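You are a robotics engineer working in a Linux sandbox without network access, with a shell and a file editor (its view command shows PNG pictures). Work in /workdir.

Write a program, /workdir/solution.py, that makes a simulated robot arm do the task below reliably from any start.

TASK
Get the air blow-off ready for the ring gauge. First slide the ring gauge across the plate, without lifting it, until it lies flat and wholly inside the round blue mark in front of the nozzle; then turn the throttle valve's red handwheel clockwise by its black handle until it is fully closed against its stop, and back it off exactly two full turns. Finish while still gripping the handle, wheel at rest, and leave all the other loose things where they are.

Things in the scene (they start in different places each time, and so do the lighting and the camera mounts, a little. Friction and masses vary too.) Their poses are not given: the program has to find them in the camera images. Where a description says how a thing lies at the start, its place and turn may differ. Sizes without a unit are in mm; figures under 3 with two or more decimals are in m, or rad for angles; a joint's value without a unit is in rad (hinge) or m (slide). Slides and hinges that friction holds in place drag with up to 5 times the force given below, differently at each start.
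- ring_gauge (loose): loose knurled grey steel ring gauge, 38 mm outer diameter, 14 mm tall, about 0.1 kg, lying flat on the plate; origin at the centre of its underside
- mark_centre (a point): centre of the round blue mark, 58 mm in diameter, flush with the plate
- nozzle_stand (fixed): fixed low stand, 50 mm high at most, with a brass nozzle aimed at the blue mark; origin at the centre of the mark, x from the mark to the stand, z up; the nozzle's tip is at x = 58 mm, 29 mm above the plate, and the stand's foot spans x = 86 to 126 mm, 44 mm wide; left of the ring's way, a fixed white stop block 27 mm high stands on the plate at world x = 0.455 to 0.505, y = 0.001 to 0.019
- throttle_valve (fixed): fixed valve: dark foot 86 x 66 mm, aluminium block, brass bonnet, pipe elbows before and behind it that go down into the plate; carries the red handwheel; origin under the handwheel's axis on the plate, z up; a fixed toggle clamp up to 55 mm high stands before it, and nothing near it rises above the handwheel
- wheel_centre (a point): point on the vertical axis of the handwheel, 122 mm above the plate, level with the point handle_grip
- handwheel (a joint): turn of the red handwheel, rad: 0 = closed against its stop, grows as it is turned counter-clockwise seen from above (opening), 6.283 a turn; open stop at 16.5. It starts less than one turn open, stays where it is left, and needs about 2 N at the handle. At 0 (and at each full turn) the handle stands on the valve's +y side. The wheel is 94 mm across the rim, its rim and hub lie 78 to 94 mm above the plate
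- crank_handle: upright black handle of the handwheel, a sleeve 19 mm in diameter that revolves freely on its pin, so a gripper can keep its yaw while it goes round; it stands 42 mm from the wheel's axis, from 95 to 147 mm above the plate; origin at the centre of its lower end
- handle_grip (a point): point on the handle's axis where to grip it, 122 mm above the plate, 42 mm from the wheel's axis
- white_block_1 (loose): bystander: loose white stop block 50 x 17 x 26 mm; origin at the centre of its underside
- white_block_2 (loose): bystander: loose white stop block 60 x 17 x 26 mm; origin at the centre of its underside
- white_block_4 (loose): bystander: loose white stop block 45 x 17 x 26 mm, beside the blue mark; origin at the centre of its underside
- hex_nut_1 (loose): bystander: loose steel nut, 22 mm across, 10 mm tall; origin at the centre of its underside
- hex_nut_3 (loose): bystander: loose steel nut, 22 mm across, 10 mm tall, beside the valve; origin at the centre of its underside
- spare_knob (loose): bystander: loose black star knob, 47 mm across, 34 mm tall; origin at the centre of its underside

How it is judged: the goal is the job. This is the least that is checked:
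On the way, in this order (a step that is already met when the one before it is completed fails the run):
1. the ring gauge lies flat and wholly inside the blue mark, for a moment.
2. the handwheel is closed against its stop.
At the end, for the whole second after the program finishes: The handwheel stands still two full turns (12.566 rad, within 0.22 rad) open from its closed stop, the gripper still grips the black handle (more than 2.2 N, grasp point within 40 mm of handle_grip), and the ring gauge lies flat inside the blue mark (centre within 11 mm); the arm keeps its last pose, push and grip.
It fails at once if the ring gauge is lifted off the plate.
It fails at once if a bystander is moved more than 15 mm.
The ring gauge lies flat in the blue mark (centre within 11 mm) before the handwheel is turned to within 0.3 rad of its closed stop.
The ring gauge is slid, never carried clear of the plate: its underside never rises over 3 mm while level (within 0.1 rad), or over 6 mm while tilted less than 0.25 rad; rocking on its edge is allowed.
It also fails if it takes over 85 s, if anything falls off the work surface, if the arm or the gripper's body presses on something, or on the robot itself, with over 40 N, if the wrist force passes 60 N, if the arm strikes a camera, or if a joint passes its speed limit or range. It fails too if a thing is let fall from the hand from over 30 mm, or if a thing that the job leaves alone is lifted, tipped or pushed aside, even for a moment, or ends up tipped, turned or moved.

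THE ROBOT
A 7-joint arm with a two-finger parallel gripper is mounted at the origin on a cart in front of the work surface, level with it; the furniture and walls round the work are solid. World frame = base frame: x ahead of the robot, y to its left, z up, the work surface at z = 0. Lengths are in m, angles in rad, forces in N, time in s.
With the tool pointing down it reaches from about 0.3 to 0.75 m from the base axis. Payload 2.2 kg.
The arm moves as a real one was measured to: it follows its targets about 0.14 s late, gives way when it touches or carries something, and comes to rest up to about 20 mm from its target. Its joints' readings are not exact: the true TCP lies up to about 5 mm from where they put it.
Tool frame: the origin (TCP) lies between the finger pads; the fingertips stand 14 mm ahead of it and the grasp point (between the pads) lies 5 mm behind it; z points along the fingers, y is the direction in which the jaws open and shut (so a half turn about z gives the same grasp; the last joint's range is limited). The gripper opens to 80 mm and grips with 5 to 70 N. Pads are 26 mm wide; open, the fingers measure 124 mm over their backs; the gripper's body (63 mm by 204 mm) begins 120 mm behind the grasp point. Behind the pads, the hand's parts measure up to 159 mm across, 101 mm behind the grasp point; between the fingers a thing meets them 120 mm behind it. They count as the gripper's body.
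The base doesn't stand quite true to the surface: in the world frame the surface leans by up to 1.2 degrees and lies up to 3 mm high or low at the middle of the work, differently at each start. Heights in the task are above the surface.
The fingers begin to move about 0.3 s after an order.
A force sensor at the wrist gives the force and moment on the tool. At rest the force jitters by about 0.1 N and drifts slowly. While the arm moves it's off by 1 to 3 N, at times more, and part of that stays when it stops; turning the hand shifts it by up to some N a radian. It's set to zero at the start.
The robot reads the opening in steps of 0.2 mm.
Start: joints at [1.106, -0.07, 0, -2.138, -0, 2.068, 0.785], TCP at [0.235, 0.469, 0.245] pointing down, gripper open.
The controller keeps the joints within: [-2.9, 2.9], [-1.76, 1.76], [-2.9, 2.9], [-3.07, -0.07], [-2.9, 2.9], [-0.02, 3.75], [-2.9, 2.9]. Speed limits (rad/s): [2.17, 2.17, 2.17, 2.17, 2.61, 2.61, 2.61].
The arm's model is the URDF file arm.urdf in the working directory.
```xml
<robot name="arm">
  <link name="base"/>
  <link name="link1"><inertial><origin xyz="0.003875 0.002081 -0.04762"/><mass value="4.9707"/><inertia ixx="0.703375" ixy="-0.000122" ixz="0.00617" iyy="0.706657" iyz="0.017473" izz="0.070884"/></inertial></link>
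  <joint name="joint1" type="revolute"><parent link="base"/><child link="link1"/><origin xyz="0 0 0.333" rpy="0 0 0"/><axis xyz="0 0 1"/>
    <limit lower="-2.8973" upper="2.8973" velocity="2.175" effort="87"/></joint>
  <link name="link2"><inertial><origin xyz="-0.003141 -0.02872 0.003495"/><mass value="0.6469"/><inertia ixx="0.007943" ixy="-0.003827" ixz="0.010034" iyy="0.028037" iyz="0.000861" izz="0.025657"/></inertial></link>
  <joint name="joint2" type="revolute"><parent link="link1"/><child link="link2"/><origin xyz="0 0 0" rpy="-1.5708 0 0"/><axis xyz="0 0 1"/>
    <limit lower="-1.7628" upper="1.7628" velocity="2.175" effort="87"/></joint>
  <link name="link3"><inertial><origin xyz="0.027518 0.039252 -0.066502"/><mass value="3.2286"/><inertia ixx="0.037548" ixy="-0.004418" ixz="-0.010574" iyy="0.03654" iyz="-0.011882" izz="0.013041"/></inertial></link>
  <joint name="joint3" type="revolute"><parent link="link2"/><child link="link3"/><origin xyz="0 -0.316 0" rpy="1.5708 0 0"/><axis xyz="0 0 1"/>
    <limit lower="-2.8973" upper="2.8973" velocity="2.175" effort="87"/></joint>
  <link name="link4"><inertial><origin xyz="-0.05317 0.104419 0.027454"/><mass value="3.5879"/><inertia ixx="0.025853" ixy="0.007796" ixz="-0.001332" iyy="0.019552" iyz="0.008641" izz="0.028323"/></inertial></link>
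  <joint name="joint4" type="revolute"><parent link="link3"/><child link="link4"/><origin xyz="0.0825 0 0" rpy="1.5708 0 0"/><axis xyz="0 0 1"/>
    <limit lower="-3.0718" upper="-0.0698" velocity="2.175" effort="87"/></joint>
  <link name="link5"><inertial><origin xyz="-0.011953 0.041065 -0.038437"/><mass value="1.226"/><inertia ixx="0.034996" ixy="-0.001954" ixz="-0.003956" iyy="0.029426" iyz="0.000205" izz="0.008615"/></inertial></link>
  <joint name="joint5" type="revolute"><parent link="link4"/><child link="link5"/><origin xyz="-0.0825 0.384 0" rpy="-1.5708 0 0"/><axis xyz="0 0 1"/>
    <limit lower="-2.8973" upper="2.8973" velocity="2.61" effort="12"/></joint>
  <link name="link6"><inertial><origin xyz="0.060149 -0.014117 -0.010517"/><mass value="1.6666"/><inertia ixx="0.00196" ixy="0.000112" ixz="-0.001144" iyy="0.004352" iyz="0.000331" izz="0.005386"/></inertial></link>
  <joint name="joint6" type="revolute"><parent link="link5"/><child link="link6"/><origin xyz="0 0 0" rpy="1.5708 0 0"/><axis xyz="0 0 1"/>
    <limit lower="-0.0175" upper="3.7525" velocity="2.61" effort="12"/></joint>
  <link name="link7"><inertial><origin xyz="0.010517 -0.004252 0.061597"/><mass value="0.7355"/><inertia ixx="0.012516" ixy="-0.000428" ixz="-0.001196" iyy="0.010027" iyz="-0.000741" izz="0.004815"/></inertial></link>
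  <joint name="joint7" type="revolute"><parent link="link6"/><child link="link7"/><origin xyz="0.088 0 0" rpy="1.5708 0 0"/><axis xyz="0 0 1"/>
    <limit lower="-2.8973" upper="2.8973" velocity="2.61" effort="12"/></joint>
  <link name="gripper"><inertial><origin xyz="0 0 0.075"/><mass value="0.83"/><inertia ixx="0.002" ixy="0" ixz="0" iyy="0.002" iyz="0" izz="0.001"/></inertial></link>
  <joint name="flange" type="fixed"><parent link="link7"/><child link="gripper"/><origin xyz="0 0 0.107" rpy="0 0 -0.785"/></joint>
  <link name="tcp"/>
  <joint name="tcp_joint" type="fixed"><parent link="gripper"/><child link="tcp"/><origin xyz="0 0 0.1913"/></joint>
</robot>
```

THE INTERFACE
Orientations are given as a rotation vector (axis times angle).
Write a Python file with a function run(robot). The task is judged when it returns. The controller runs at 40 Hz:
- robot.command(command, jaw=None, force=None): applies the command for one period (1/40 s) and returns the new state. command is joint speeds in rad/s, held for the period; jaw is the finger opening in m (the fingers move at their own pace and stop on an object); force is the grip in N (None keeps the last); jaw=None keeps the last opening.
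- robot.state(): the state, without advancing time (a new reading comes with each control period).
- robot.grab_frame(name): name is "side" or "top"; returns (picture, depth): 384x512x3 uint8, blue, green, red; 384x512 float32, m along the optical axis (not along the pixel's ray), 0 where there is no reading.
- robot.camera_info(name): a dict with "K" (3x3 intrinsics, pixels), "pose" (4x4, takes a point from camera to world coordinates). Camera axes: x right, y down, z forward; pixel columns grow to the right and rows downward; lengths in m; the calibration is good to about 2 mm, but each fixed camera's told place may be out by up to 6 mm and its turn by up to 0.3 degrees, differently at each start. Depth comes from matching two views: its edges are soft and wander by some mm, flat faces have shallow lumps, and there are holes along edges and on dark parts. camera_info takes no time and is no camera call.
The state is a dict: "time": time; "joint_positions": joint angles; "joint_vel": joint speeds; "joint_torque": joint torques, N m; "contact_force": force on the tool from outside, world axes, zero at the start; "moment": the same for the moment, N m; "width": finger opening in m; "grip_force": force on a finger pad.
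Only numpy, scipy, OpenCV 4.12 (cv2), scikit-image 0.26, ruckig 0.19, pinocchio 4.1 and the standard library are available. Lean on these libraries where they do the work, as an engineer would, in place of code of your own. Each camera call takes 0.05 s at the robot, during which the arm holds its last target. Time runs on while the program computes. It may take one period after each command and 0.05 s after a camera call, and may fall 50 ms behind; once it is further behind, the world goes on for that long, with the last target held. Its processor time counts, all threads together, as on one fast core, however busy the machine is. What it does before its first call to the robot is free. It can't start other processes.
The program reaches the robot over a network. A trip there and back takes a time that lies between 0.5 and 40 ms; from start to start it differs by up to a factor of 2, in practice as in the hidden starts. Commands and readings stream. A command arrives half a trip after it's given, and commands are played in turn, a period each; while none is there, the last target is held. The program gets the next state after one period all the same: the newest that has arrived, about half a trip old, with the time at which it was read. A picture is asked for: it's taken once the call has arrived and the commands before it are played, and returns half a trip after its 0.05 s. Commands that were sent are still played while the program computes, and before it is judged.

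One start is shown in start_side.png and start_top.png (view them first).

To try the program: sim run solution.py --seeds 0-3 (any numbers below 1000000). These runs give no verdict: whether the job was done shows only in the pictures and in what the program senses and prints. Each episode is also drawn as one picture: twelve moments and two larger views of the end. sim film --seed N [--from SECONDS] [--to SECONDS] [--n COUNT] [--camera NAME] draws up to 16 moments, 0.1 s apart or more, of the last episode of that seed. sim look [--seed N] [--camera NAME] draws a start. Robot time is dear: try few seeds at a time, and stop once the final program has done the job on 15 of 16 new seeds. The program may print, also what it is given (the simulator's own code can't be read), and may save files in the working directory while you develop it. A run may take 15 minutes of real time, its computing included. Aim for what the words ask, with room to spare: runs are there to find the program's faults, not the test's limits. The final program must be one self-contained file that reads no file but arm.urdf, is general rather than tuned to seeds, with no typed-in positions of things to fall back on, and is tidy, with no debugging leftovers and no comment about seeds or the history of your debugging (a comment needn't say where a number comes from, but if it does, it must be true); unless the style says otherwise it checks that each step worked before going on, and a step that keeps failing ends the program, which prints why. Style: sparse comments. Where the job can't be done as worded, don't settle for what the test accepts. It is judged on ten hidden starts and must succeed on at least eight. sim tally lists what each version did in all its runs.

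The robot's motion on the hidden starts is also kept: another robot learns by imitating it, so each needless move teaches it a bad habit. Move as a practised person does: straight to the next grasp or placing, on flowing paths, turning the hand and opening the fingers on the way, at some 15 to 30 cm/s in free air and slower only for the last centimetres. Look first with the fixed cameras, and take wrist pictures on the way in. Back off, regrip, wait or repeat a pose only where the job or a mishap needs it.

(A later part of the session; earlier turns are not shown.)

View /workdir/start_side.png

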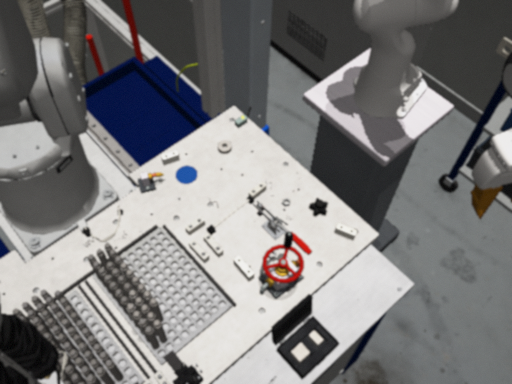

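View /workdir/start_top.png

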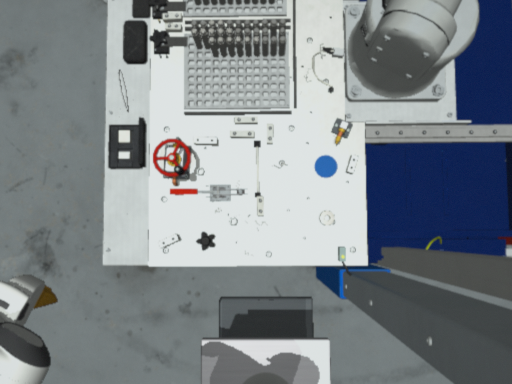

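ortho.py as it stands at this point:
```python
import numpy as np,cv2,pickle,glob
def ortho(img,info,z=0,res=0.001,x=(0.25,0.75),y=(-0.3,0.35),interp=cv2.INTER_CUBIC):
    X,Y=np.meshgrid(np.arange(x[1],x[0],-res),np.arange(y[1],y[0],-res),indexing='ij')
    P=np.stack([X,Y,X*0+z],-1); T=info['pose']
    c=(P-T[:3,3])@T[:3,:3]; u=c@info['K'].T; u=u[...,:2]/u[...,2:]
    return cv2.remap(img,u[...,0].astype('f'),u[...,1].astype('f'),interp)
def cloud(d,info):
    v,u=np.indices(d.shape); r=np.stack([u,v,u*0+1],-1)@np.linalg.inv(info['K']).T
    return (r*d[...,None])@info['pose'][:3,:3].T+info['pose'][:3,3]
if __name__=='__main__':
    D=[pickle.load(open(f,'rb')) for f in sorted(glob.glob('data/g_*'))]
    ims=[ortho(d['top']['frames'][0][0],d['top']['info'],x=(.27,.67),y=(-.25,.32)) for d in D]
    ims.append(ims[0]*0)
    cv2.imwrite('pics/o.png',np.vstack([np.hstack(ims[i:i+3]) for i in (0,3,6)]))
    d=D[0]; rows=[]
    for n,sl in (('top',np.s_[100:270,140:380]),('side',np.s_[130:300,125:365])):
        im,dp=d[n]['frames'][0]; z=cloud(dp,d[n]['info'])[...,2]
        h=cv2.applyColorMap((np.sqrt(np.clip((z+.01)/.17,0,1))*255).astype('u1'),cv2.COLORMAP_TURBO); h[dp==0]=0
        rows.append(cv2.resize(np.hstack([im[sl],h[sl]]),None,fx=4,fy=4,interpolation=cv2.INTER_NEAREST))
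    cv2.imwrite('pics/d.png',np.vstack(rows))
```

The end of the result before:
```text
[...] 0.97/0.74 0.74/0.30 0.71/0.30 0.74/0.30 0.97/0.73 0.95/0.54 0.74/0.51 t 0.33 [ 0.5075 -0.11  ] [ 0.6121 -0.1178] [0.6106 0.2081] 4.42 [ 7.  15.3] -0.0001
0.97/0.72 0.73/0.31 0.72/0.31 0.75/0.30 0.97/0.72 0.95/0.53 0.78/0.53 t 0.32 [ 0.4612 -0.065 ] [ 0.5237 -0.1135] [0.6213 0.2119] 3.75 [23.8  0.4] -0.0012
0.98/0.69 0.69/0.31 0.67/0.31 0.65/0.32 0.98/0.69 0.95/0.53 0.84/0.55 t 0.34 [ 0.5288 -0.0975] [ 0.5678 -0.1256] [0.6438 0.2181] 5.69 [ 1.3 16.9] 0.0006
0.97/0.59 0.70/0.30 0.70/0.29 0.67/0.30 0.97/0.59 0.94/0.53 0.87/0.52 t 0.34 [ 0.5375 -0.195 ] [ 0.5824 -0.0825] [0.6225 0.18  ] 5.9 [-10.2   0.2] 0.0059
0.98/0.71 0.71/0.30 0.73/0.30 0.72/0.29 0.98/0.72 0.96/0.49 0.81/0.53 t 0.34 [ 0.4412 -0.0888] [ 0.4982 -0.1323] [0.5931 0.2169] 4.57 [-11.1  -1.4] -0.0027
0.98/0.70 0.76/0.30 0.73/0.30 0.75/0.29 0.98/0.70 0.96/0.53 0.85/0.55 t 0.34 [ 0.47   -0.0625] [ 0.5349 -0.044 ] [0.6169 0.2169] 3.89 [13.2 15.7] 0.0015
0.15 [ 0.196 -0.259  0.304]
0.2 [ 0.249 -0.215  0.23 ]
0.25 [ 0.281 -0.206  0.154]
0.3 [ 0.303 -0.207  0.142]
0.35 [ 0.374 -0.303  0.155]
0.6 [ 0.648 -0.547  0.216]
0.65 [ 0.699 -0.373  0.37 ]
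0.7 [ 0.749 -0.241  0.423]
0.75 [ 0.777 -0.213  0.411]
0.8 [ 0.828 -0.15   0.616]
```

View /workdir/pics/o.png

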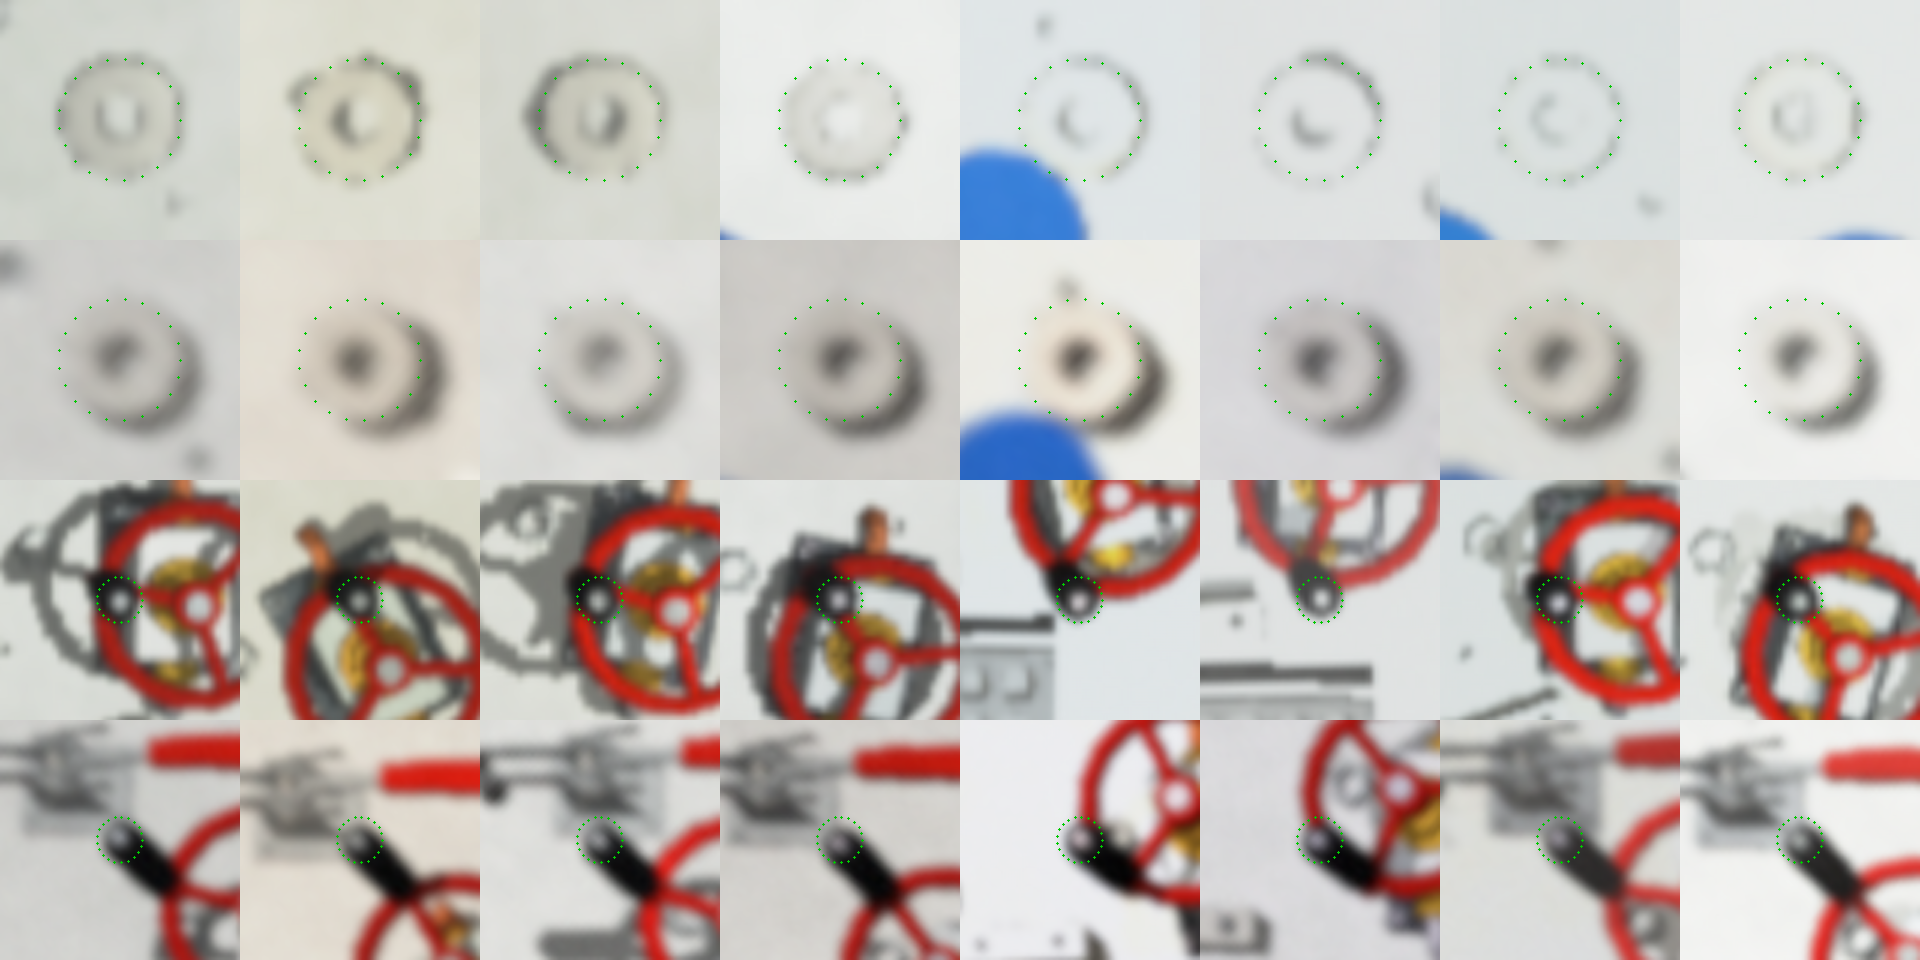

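```bash
cd /workdir; cat p_head.py p_vis.py > exp.py; cat >> exp.py <<'E'
import pickle
M=pin.buildModelFromUrdf('arm.urdf'); Dm=M.createData(); F=M.getFrameId('tcp')
def fk(q):
    pin.framesForwardKinematics(M,Dm,q); return Dm.oMf[F].copy()
def run(robot):
    S=Scene(robot); s=robot.state(); q=np.array(s['joint_positions']); L=[]; pics=[]
    cur=np.append(fk(q).translation,1.106)
    def step(x,jaw=None):
        nonlocal q,s,cur
        cur=x.copy(); R=pin.rpy.rpyToMatrix(np.pi,0,x[3]); q2=q.copy()
        for _ in range(3):
            T=fk(q2); J=pin.computeFrameJacobian(M,Dm,q2,F,pin.LOCAL_WORLD_ALIGNED); k=[0,1,3,4,5,6]
            q2[k]+=np.linalg.solve(J[:,k],np.r_[x[:3]-T.translation,pin.log3(R@T.rotation.T)])
        s=robot.command((q2-q)/DT,jaw=jaw); q=q2
        L.append(dict(s,qc=q.copy(),x=x.copy(),p=fk(np.array(s['joint_positions'])).translation))
    def go(x,T,jaw=None):
        a=cur.copy()
        for u in np.linspace(0,1,int(T/DT)+1)[1:]: step(a+(np.array(x)-a)*(10*u**3-15*u**4+6*u**5),jaw)
    def pic(): pics.append((len(L)-1,robot.grab_frame('top'),robot.grab_frame('side')))
    go([*(S.wheel+[.042,0]),.23,1.0],2.2,.066); go(cur,.7); pic()
    for u in np.linspace(0,1,140): step(np.r_[S.wheel+.042*unit(2*np.pi*(3*u*u-2*u**3)),.23,1.0])
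    go([*S.ring,.2,1.0],1.6); go([*S.ring,.06,1.0],1.); go(cur,.7); pic()
    f0=s['contact_force'][2]
    while cur[2]>-.02 and s['contact_force'][2]-f0<15: step(cur-[0,0,.025*DT,0])
    go(cur,.5); pic(); go(cur+[0,0,.03,0],1.5); go(cur,.6,.08)
    pickle.dump((L,pics,S.plate.coef,[(c.K,c.pose,c.picture) for c in (S.top,S.side)],S.ring),open('data/e1.pkl','wb'))
E
sim run exp.py --seeds 0; python3 -c "import matplotlib; print(1)"
cat > plot.py <<'E'
import numpy as np,cv2
C=[(0,0,220),(0,150,0),(220,0,0),(0,0,0),(200,0,200),(0,160,220),(160,160,0)]
def plot(t,panels,fn='pics/p.png',W=1800,H=220):
    out=[]
    for name,y in panels:
        y=np.array(y,float).reshape(len(t),-1); im=np.full((H,W,3),255,'u1'); lo,hi=np.nanmin(y),np.nanmax(y); hi+=1e-9
        X=lambda a:60+(a-t[0])/(t[-1]-t[0])*(W-70); Y=lambda a:H-15-(a-lo)/(hi-lo)*(H-30)
        st=10**np.floor(np.log10((hi-lo)/2)); st*=5 if (hi-lo)/st>14 else 2 if (hi-lo)/st>7 else 1
        for v in np.arange(np.ceil(lo/st)*st,hi,st): cv2.line(im,(60,int(Y(v))),(W,int(Y(v))),(215,)*3); cv2.putText(im,'%.3g'%v,(2,int(Y(v))+4),0,.45,(0,0,0))
        for v in range(int(t[0])+1,int(t[-1])+1): cv2.line(im,(int(X(v)),0),(int(X(v)),H),(215,)*3); cv2.putText(im,str(v),(int(X(v)),H-2),0,.4,(0,0,0))
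        for k in range(y.shape[1]): cv2.polylines(im,[np.c_[X(np.array(t)),Y(np.nan_to_num(y[:,k]))].astype('i4')],0,C[k],1,cv2.LINE_AA)
        cv2.putText(im,name,(70,15),0,.55,(0,0,0)); out.append(im)
    cv2.imwrite(fn,np.vstack(out))
E
cat > a1.py <<'E'
import pickle; from plot import *
L,pics,coef,cams,ring=pickle.load(open('data/e1.pkl','rb')); g=lambda k:np.array([l[k] for l in L])
t=g('time'); d=lambda a,n=6:np.r_[[a[0]]*n,a[:-n]]
plot(t,[('p',g('p')),('p-x delayed mm',1e3*(g('p')-d(g('x'))[:,:3])),('q-qc delayed mrad',1e3*(g('joint_positions')-d(g('qc')))),('F',g('contact_force')),('z',np.c_[g('p')[:,2],g('x')[:,2]].clip(-1,.06)*1e3),('w',g('width'))])
r=[]
for i,*fr in pics:
    c=[]
    for (im,_),(K,T,_) in zip(fr,cams):
        u=K@((L[i]['p']+[0,0,.03]-T[:3,3])@T[:3,:3]); c.append(cv2.resize(cv2.getRectSubPix(im,(100,100),tuple(u[:2]/u[2])),None,fx=6,fy=6,interpolation=cv2.INTER_CUBIC))
    r.append(np.vstack(c))
cv2.imwrite('pics/o.png',np.hstack(r))
E
python3 a1.py
```

View /workdir/pics/p.png

View /workdir/pics/o.png

```text
seed 0: ran (17.22 s, 0.27 s of it while the program computed)
  peaks (forces smoothed over 0.04 s; joint_speed as a share of its limit): {'wrist_N': 18.48, 'joint_speed': 0.47}
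seed 0 drawn, picture: /workdir/pics/film_9_0.png
1 run
Traceback (most recent call last):
  File "<string>", line 1, in <module>
    import matplotlib; print(1)
    ^^^^^^^^^^^^^^^^^
ModuleNotFoundError: No module named 'matplotlib'
```

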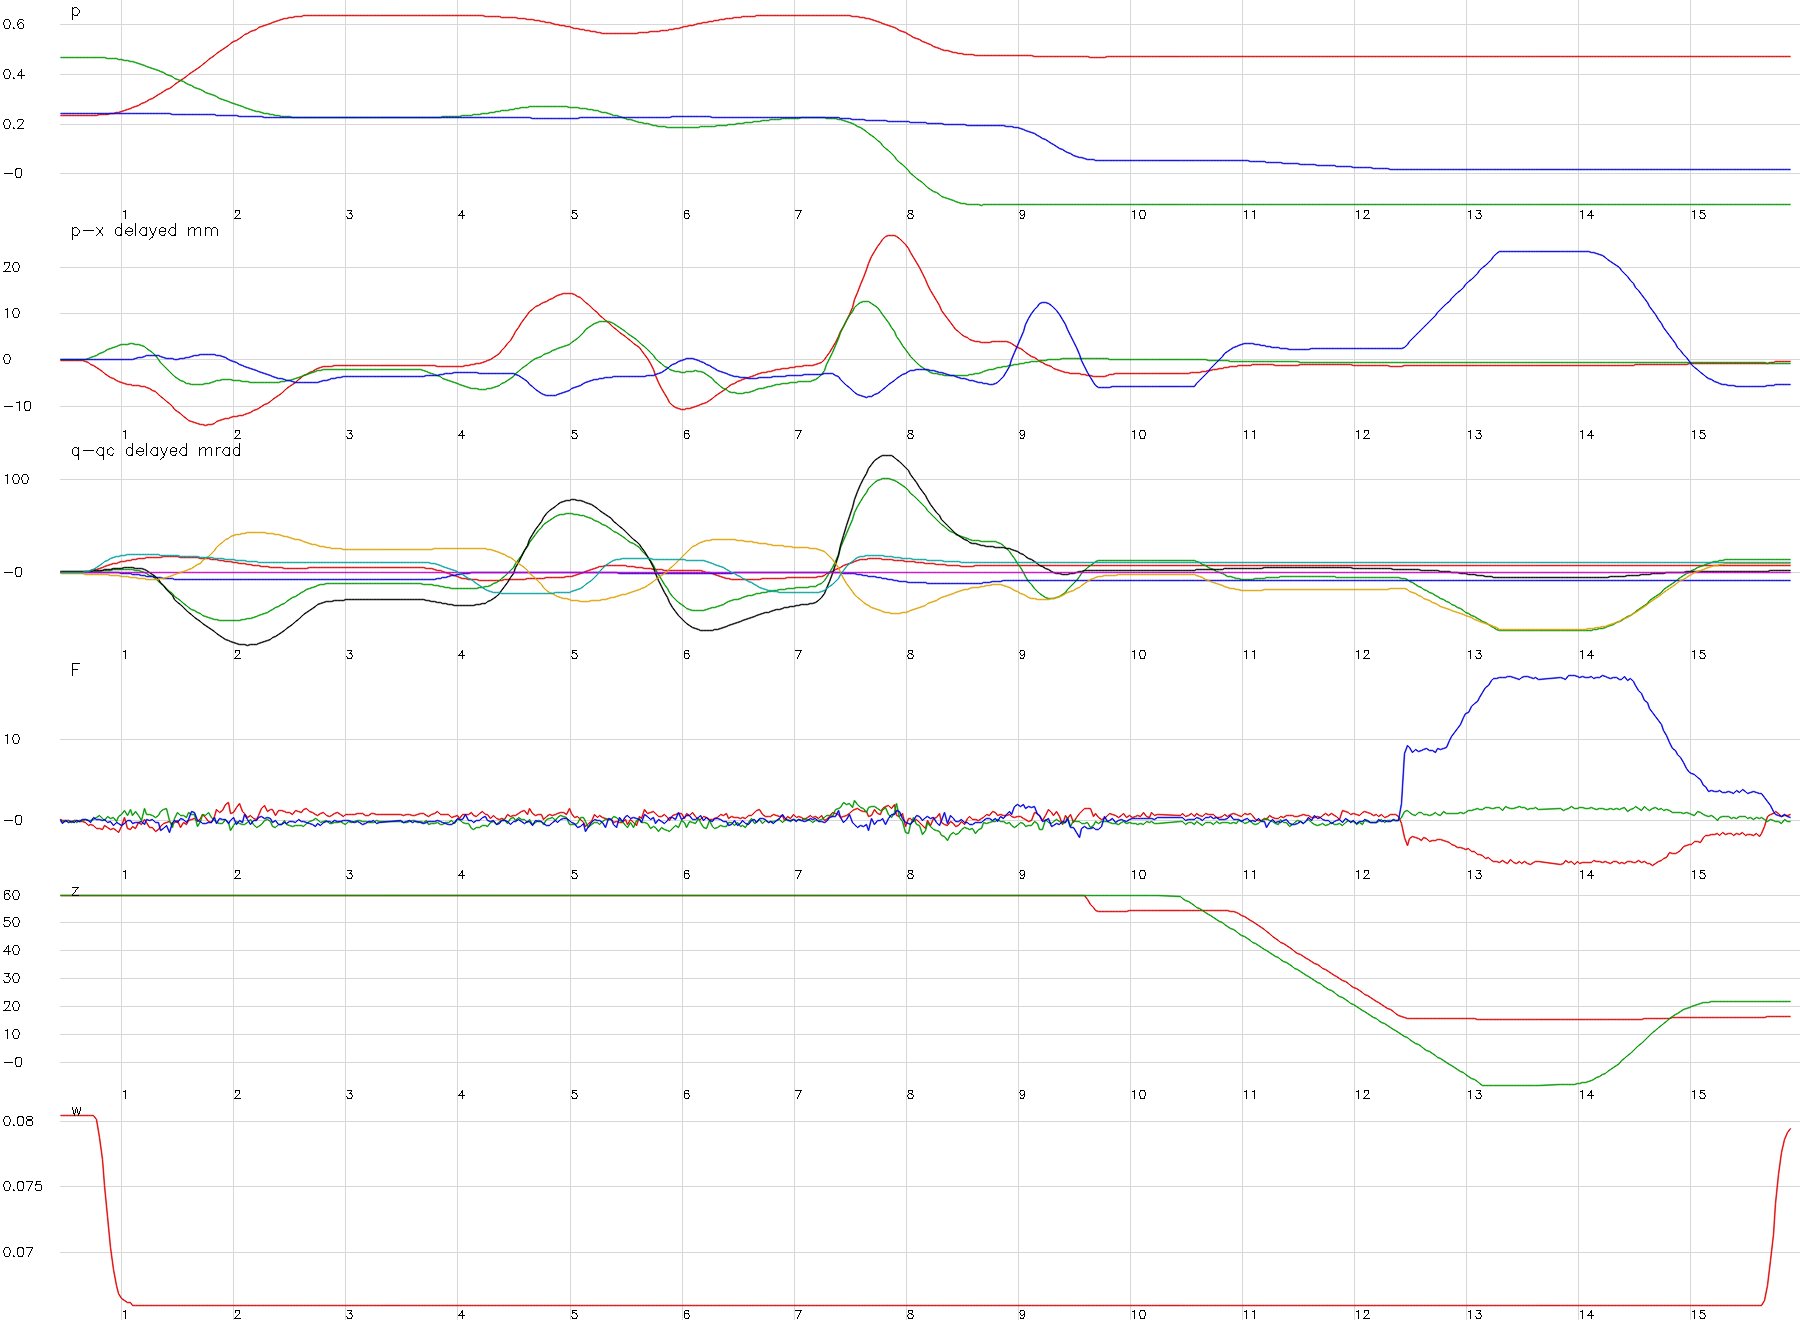

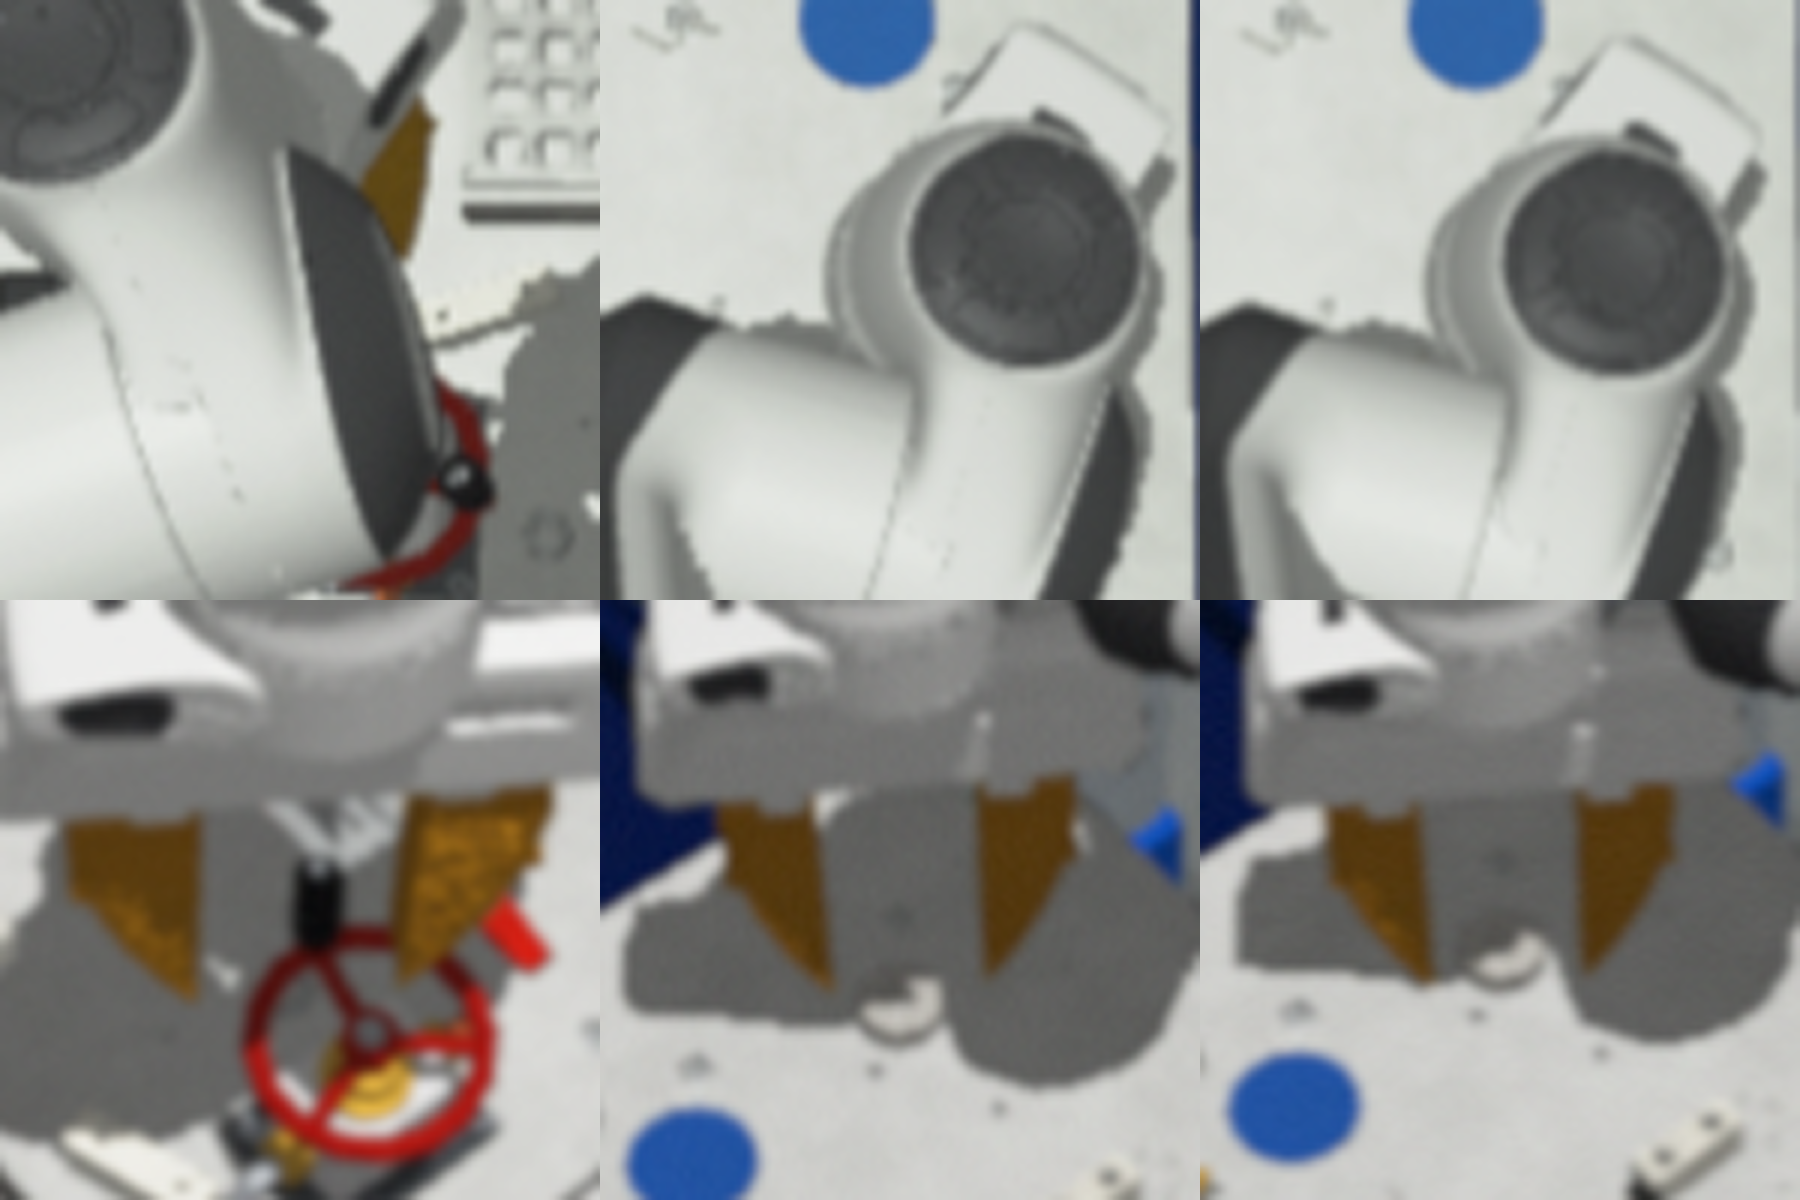

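```bash
cd /workdir; cat > a2.py <<'E'
import pickle,pinocchio as pin; from plot import *
from scipy.signal import savgol_filter as sg
from scipy.optimize import least_squares
np.set_printoptions(precision=3,suppress=True,linewidth=150)
L=pickle.load(open('data/e1.pkl','rb'))[0]; g=lambda k:np.array([l[k] for l in L])
M=pin.buildModelFromUrdf('arm.urdf'); D=M.createData(); F=M.getFrameId('tcp')
t=g('time'); q=g('joint_positions'); v=sg(q,5,2,1,.025,axis=0); a=sg(q,9,3,2,.025,axis=0); f=g('contact_force'); f[f[:,2]<3]=0
J=np.array([pin.computeFrameJacobian(M,D,x,F,pin.LOCAL_WORLD_ALIGNED) for x in q])
tau=np.array([pin.rnea(M,D,*x).copy()-pin.computeGeneralizedGravity(M,D,x[0]) for x in zip(q,v,a)])-np.einsum('nij,ni->nj',J[:,:3],f)
qc=g('qc'); n=np.arange(len(t)); mv=abs(v)>.01
def fr(p):
    e=np.array([np.interp(n-p[4],n,c) for c in qc.T]).T-q
    K=np.einsum('nij,i,nik->njk',J,np.repeat(p[:2],3),J)+np.diag(p[5:12]); B=np.einsum('nij,i,nik->njk',J,np.repeat(p[2:4],3),J)+np.diag(p[12:19])
    return np.einsum('njk,nk->nj',K,e)-np.einsum('njk,nk->nj',B,v)-tau
p0=np.r_[500,15,37,2,1,40,30,50,25,35,25,10,4,6,5,5,3,2,1,[.5]*7]
def res(p):
    r=fr(p); c=p[19:26]; return np.r_[np.where(mv,r-c*np.sign(v),r-r.clip(-c,c)).ravel(),.5*(p/p0-1)]
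o=least_squares(res,p0,x_scale=p0,loss='soft_l1',f_scale=.2); p=o.x; print(p[:5],p[5:12],p[12:19],p[19:],o.fun.std(),sep='\n')
r=fr(p); plot(t,[('j%d'%(j+1),np.c_[r[:,j],v[:,j]]) for j in (0,1,2,3,5,6)])
print(np.diff(t)[:30])
E
python3 a2.py
```

View /workdir/pics/p.png

```text
[176.813  -7.73   12.296  -0.414   1.861]
[102.69   52.221 109.482   8.874  34.993  18.596   5.267]
[ 13.407   7.044 -19.689   2.612   3.     -0.114   0.498]
[1.088 1.335 1.116 0.872 0.75  0.341 0.031]
0.38910068149891797
[0.025 0.025 0.025 0.025 0.025 0.025 0.025 0.025 0.025 0.025 0.025 0.025 0.025 0.025 0.025 0.025 0.025 0.025 0.025 0.025 0.025 0.025 0.025 0.025
 0.025 0.025 0.025 0.025 0.025 0.025]
```

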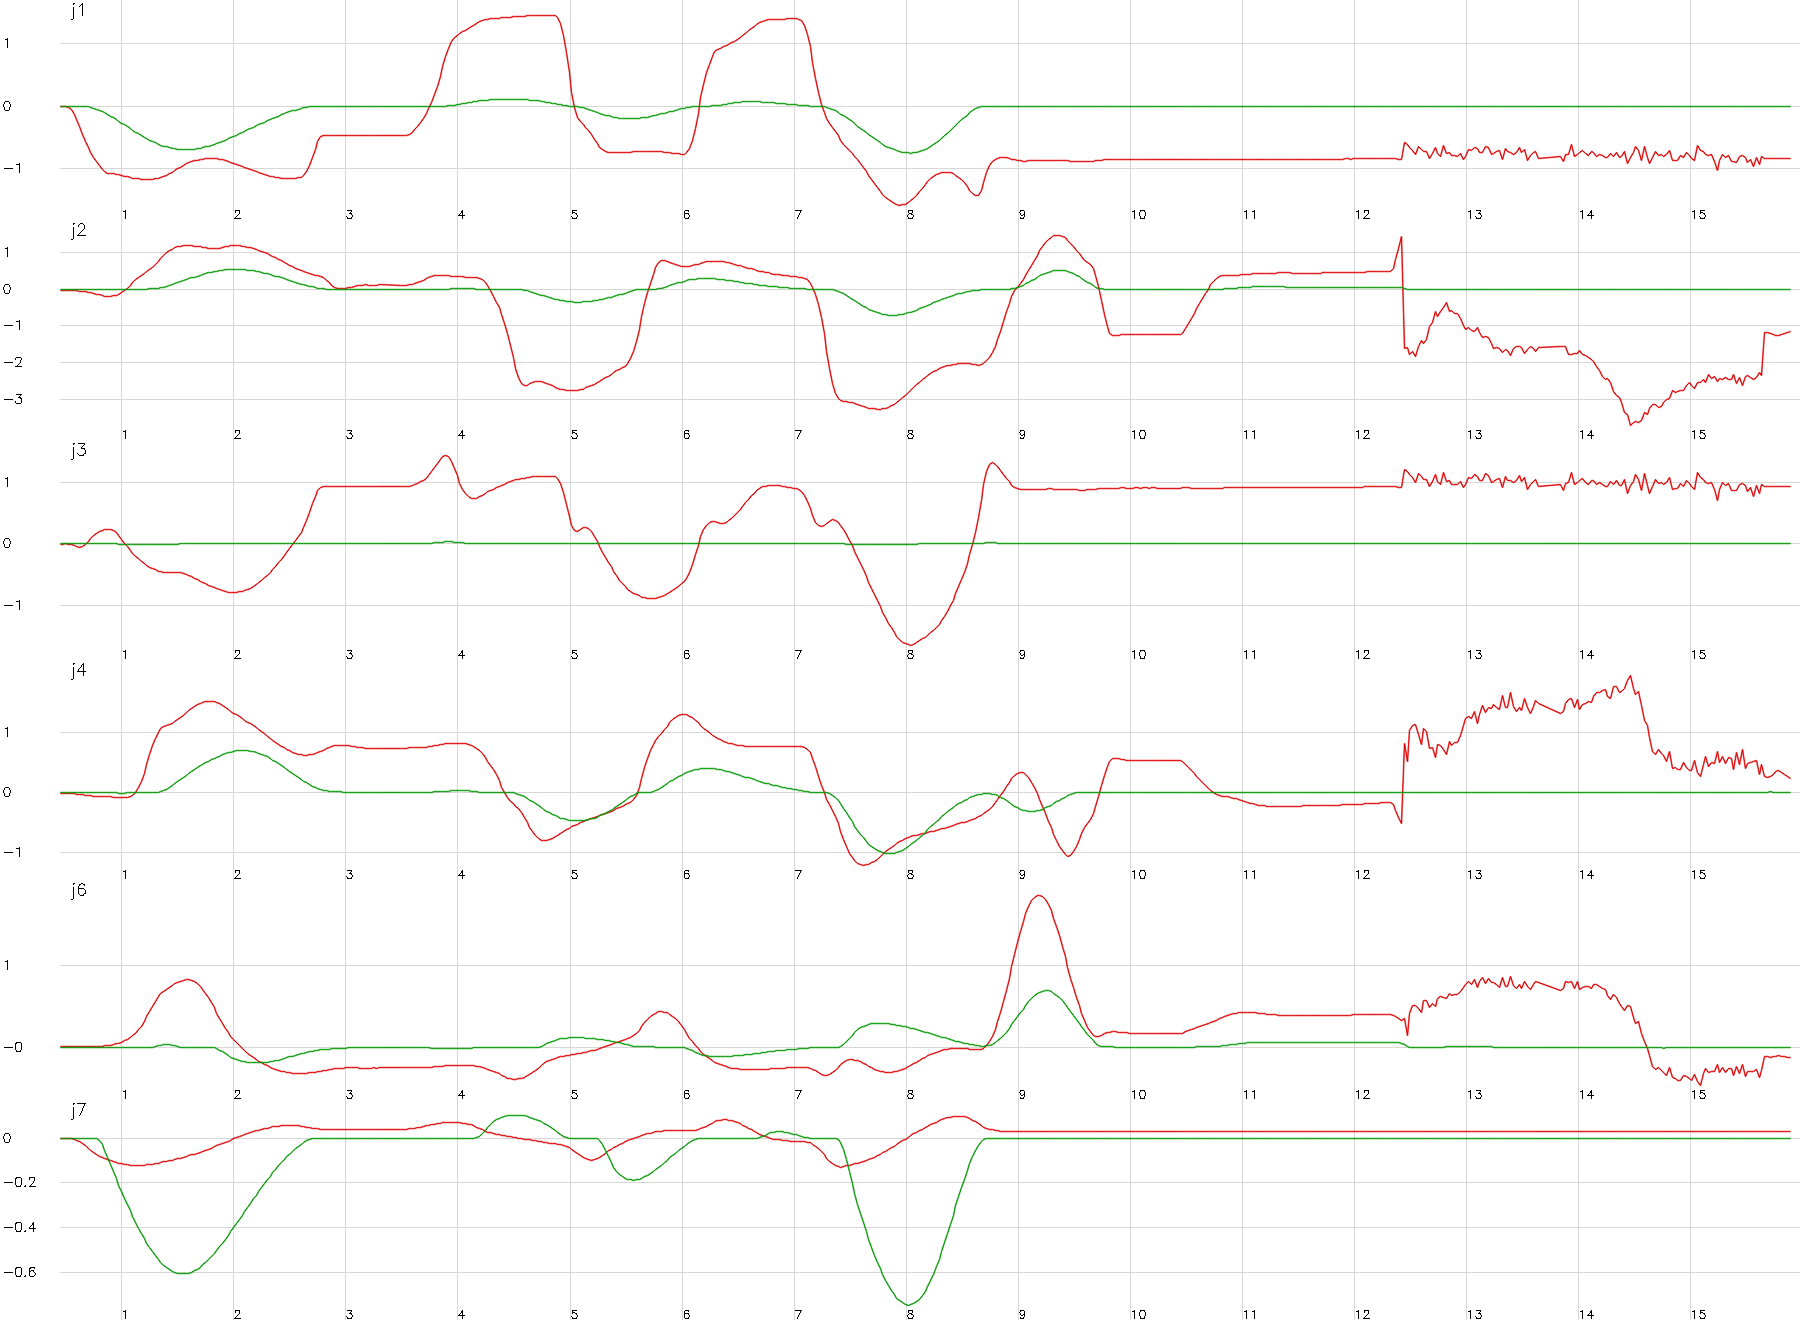

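```bash
cd /workdir; sed -n '1,10p' a2.py > a3.py; cat >> a3.py <<'E'
for dl in (1,2):
  e=np.array([np.interp(n-dl,n,c) for c in qc.T]).T-q
  for j in (0,1,3,5,6):
    m=mv[:,j]&(t<12.3); A=np.c_[v[m,j],np.sign(v[m,j]),a[m,j],np.ones(m.sum())]; c=np.linalg.lstsq(A,e[m,j],rcond=None)[0]; print(dl,j+1,c,(A@c-e[m,j]).std().round(4))
tq=g('joint_torque')-np.array([pin.computeGeneralizedGravity(M,D,x).copy() for x in q])
def pred(p):
    e=np.array([np.interp(n-p[4],n,c) for c in qc.T]).T-q
    K=np.einsum('nij,i,nik->njk',J,np.repeat(p[:2],3),J)+np.diag(p[5:12]); B=np.einsum('nij,i,nik->njk',J,np.repeat(p[2:4],3),J)+np.diag(p[12:19])
    return np.einsum('njk,nk->nj',K,e)-np.einsum('njk,nk->nj',B,v)
p0=np.r_[400,15,37,2,1,40,30,50,25,35,25,10,4,6,5,5,3,2,1]
o=least_squares(lambda p:np.r_[(pred(p)-tq+tq[:4].mean(0)).ravel(),p/p0-1],p0,x_scale=p0); print(o.x,o.fun.std())
r=pred(p0); plot(t,[('j%d'%(j+1),np.c_[r[:,j]-tau[:,j],v[:,j],tq[:,j]-tau[:,j]]) for j in (0,1,2,3,5,6)])
E
python3 a3.py
```

View /workdir/pics/p.png

```text
1 1 [ 0.134  0.006  0.011 -0.   ] 0.0023
1 2 [ 0.188  0.023  0.021 -0.015] 0.0094
1 4 [0.208 0.024 0.018 0.002] 0.0132
1 6 [ 0.148  0.024  0.013 -0.007] 0.0075
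1 7 [0.125 0.018 0.01  0.004] 0.0014
2 1 [0.112 0.006 0.008 0.   ] 0.002
2 2 [ 0.17   0.022  0.016 -0.015] 0.009
2 4 [0.188 0.023 0.014 0.002] 0.0128
2 6 [ 0.127  0.024  0.01  -0.007] 0.0074
2 7 [0.103 0.018 0.008 0.004] 0.0013
[323.94    5.719  31.473   2.264   1.997  55.645  48.383  41.03   15.648  35.471  29.418  14.791   6.751   7.418   1.302   4.664   3.      2.252
   1.54 ] 0.23754757111841612
```

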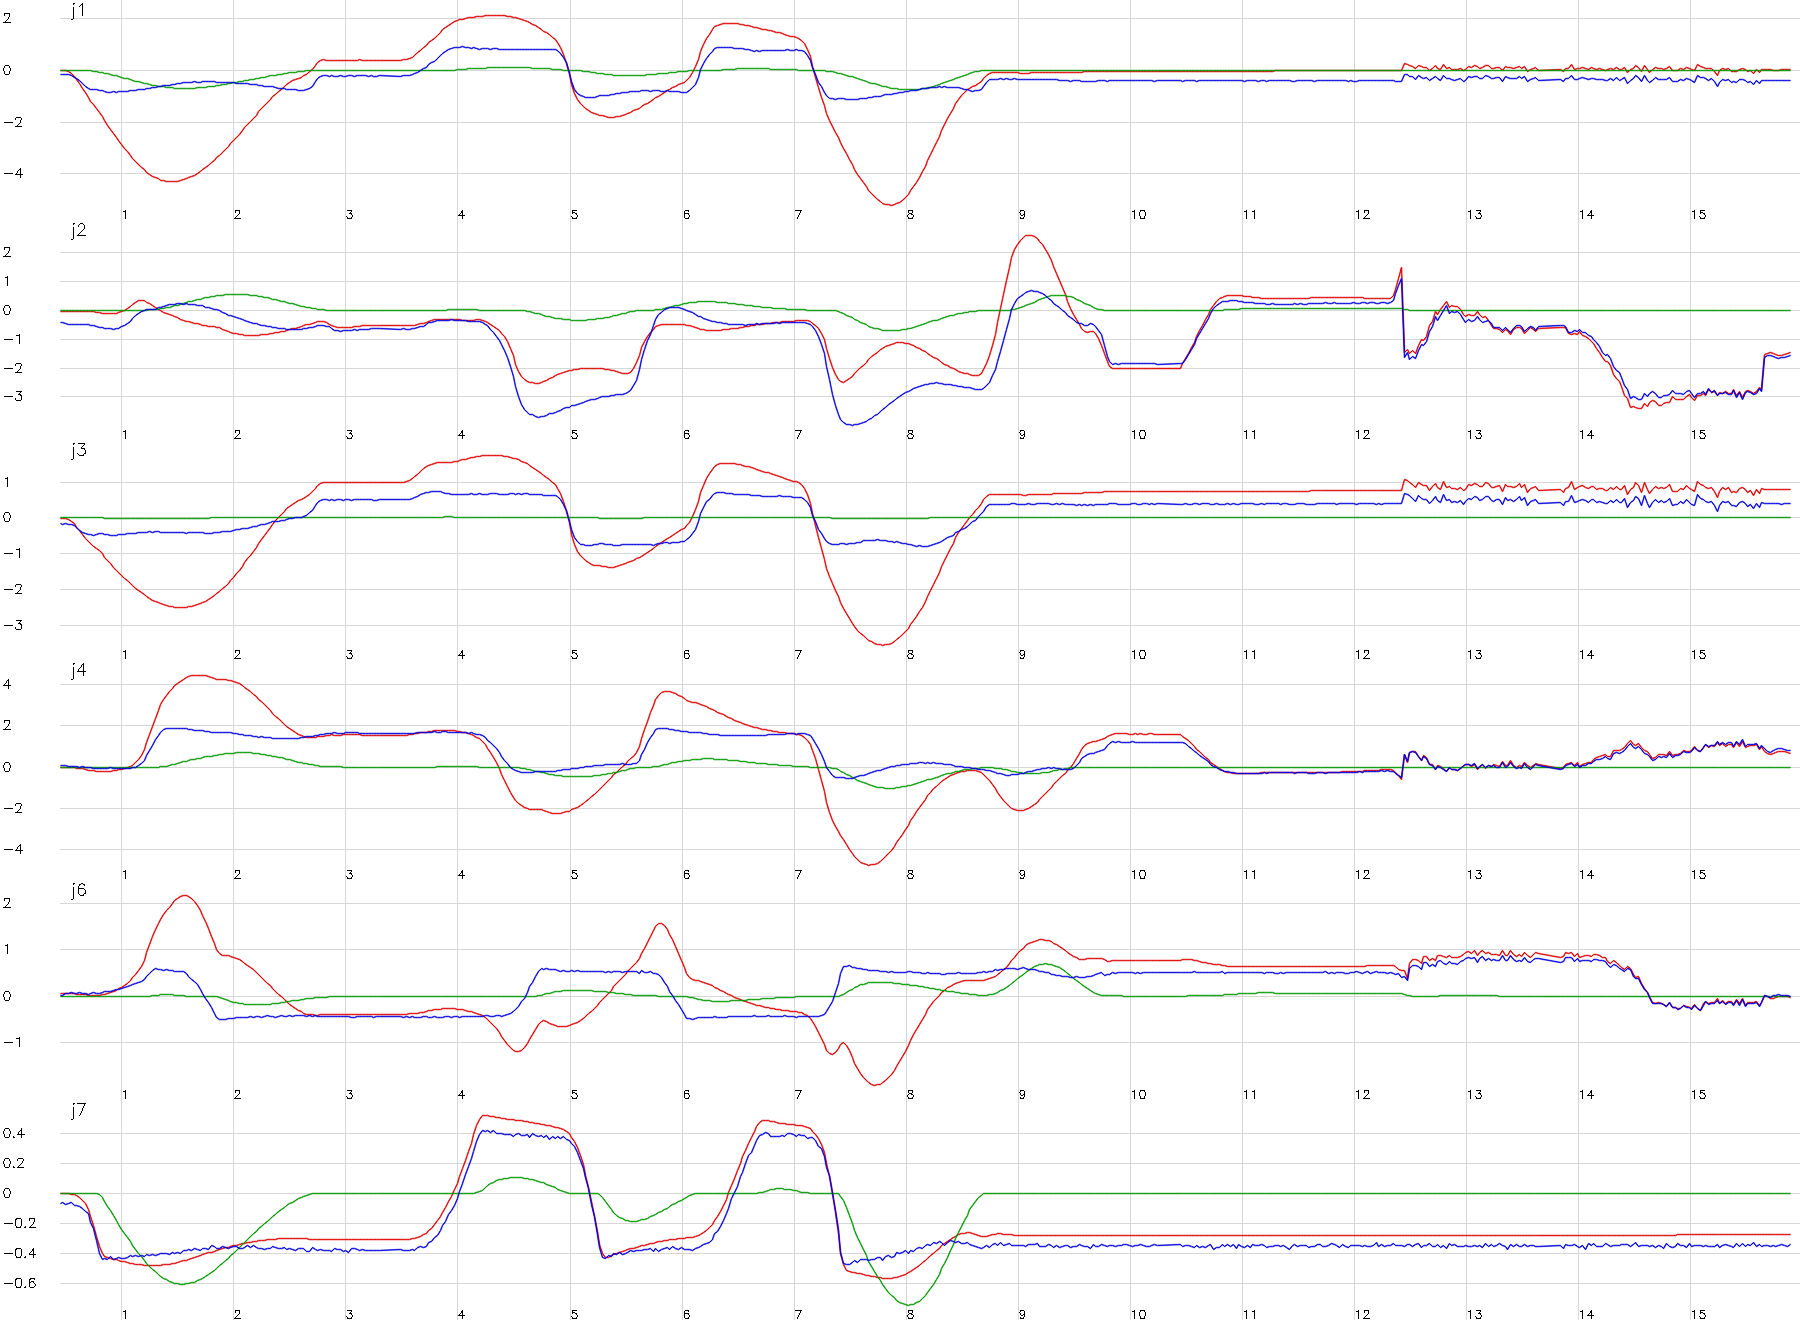

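```bash
cd /workdir; for s in $(seq 8 47); do sim look --seed $s --camera top; done > looks.txt; head -3 looks.txt; python3 - <<'E'
import re,cv2,numpy as np
f=re.findall(r'/\S+\.png',open('looks.txt').read()); ims=[]
for k,x in enumerate(f):
    im=cv2.imread(x); im=cv2.resize(im[95:275,140:380],None,fx=1,fy=1); im=(255*(im/255.)**2).astype('u1'); cv2.putText(im,str(k+8),(110,175),0,.5,(0,0,255)); ims.append(im)
cv2.imwrite('pics/o.png',np.vstack([np.hstack(ims[i:i+8]) for i in range(0,40,8)]))
E
```

View /workdir/pics/o.png

```text
picture: /workdir/pics/look_1.png
picture: /workdir/pics/look_2.png
picture: /workdir/pics/look_3.png
```

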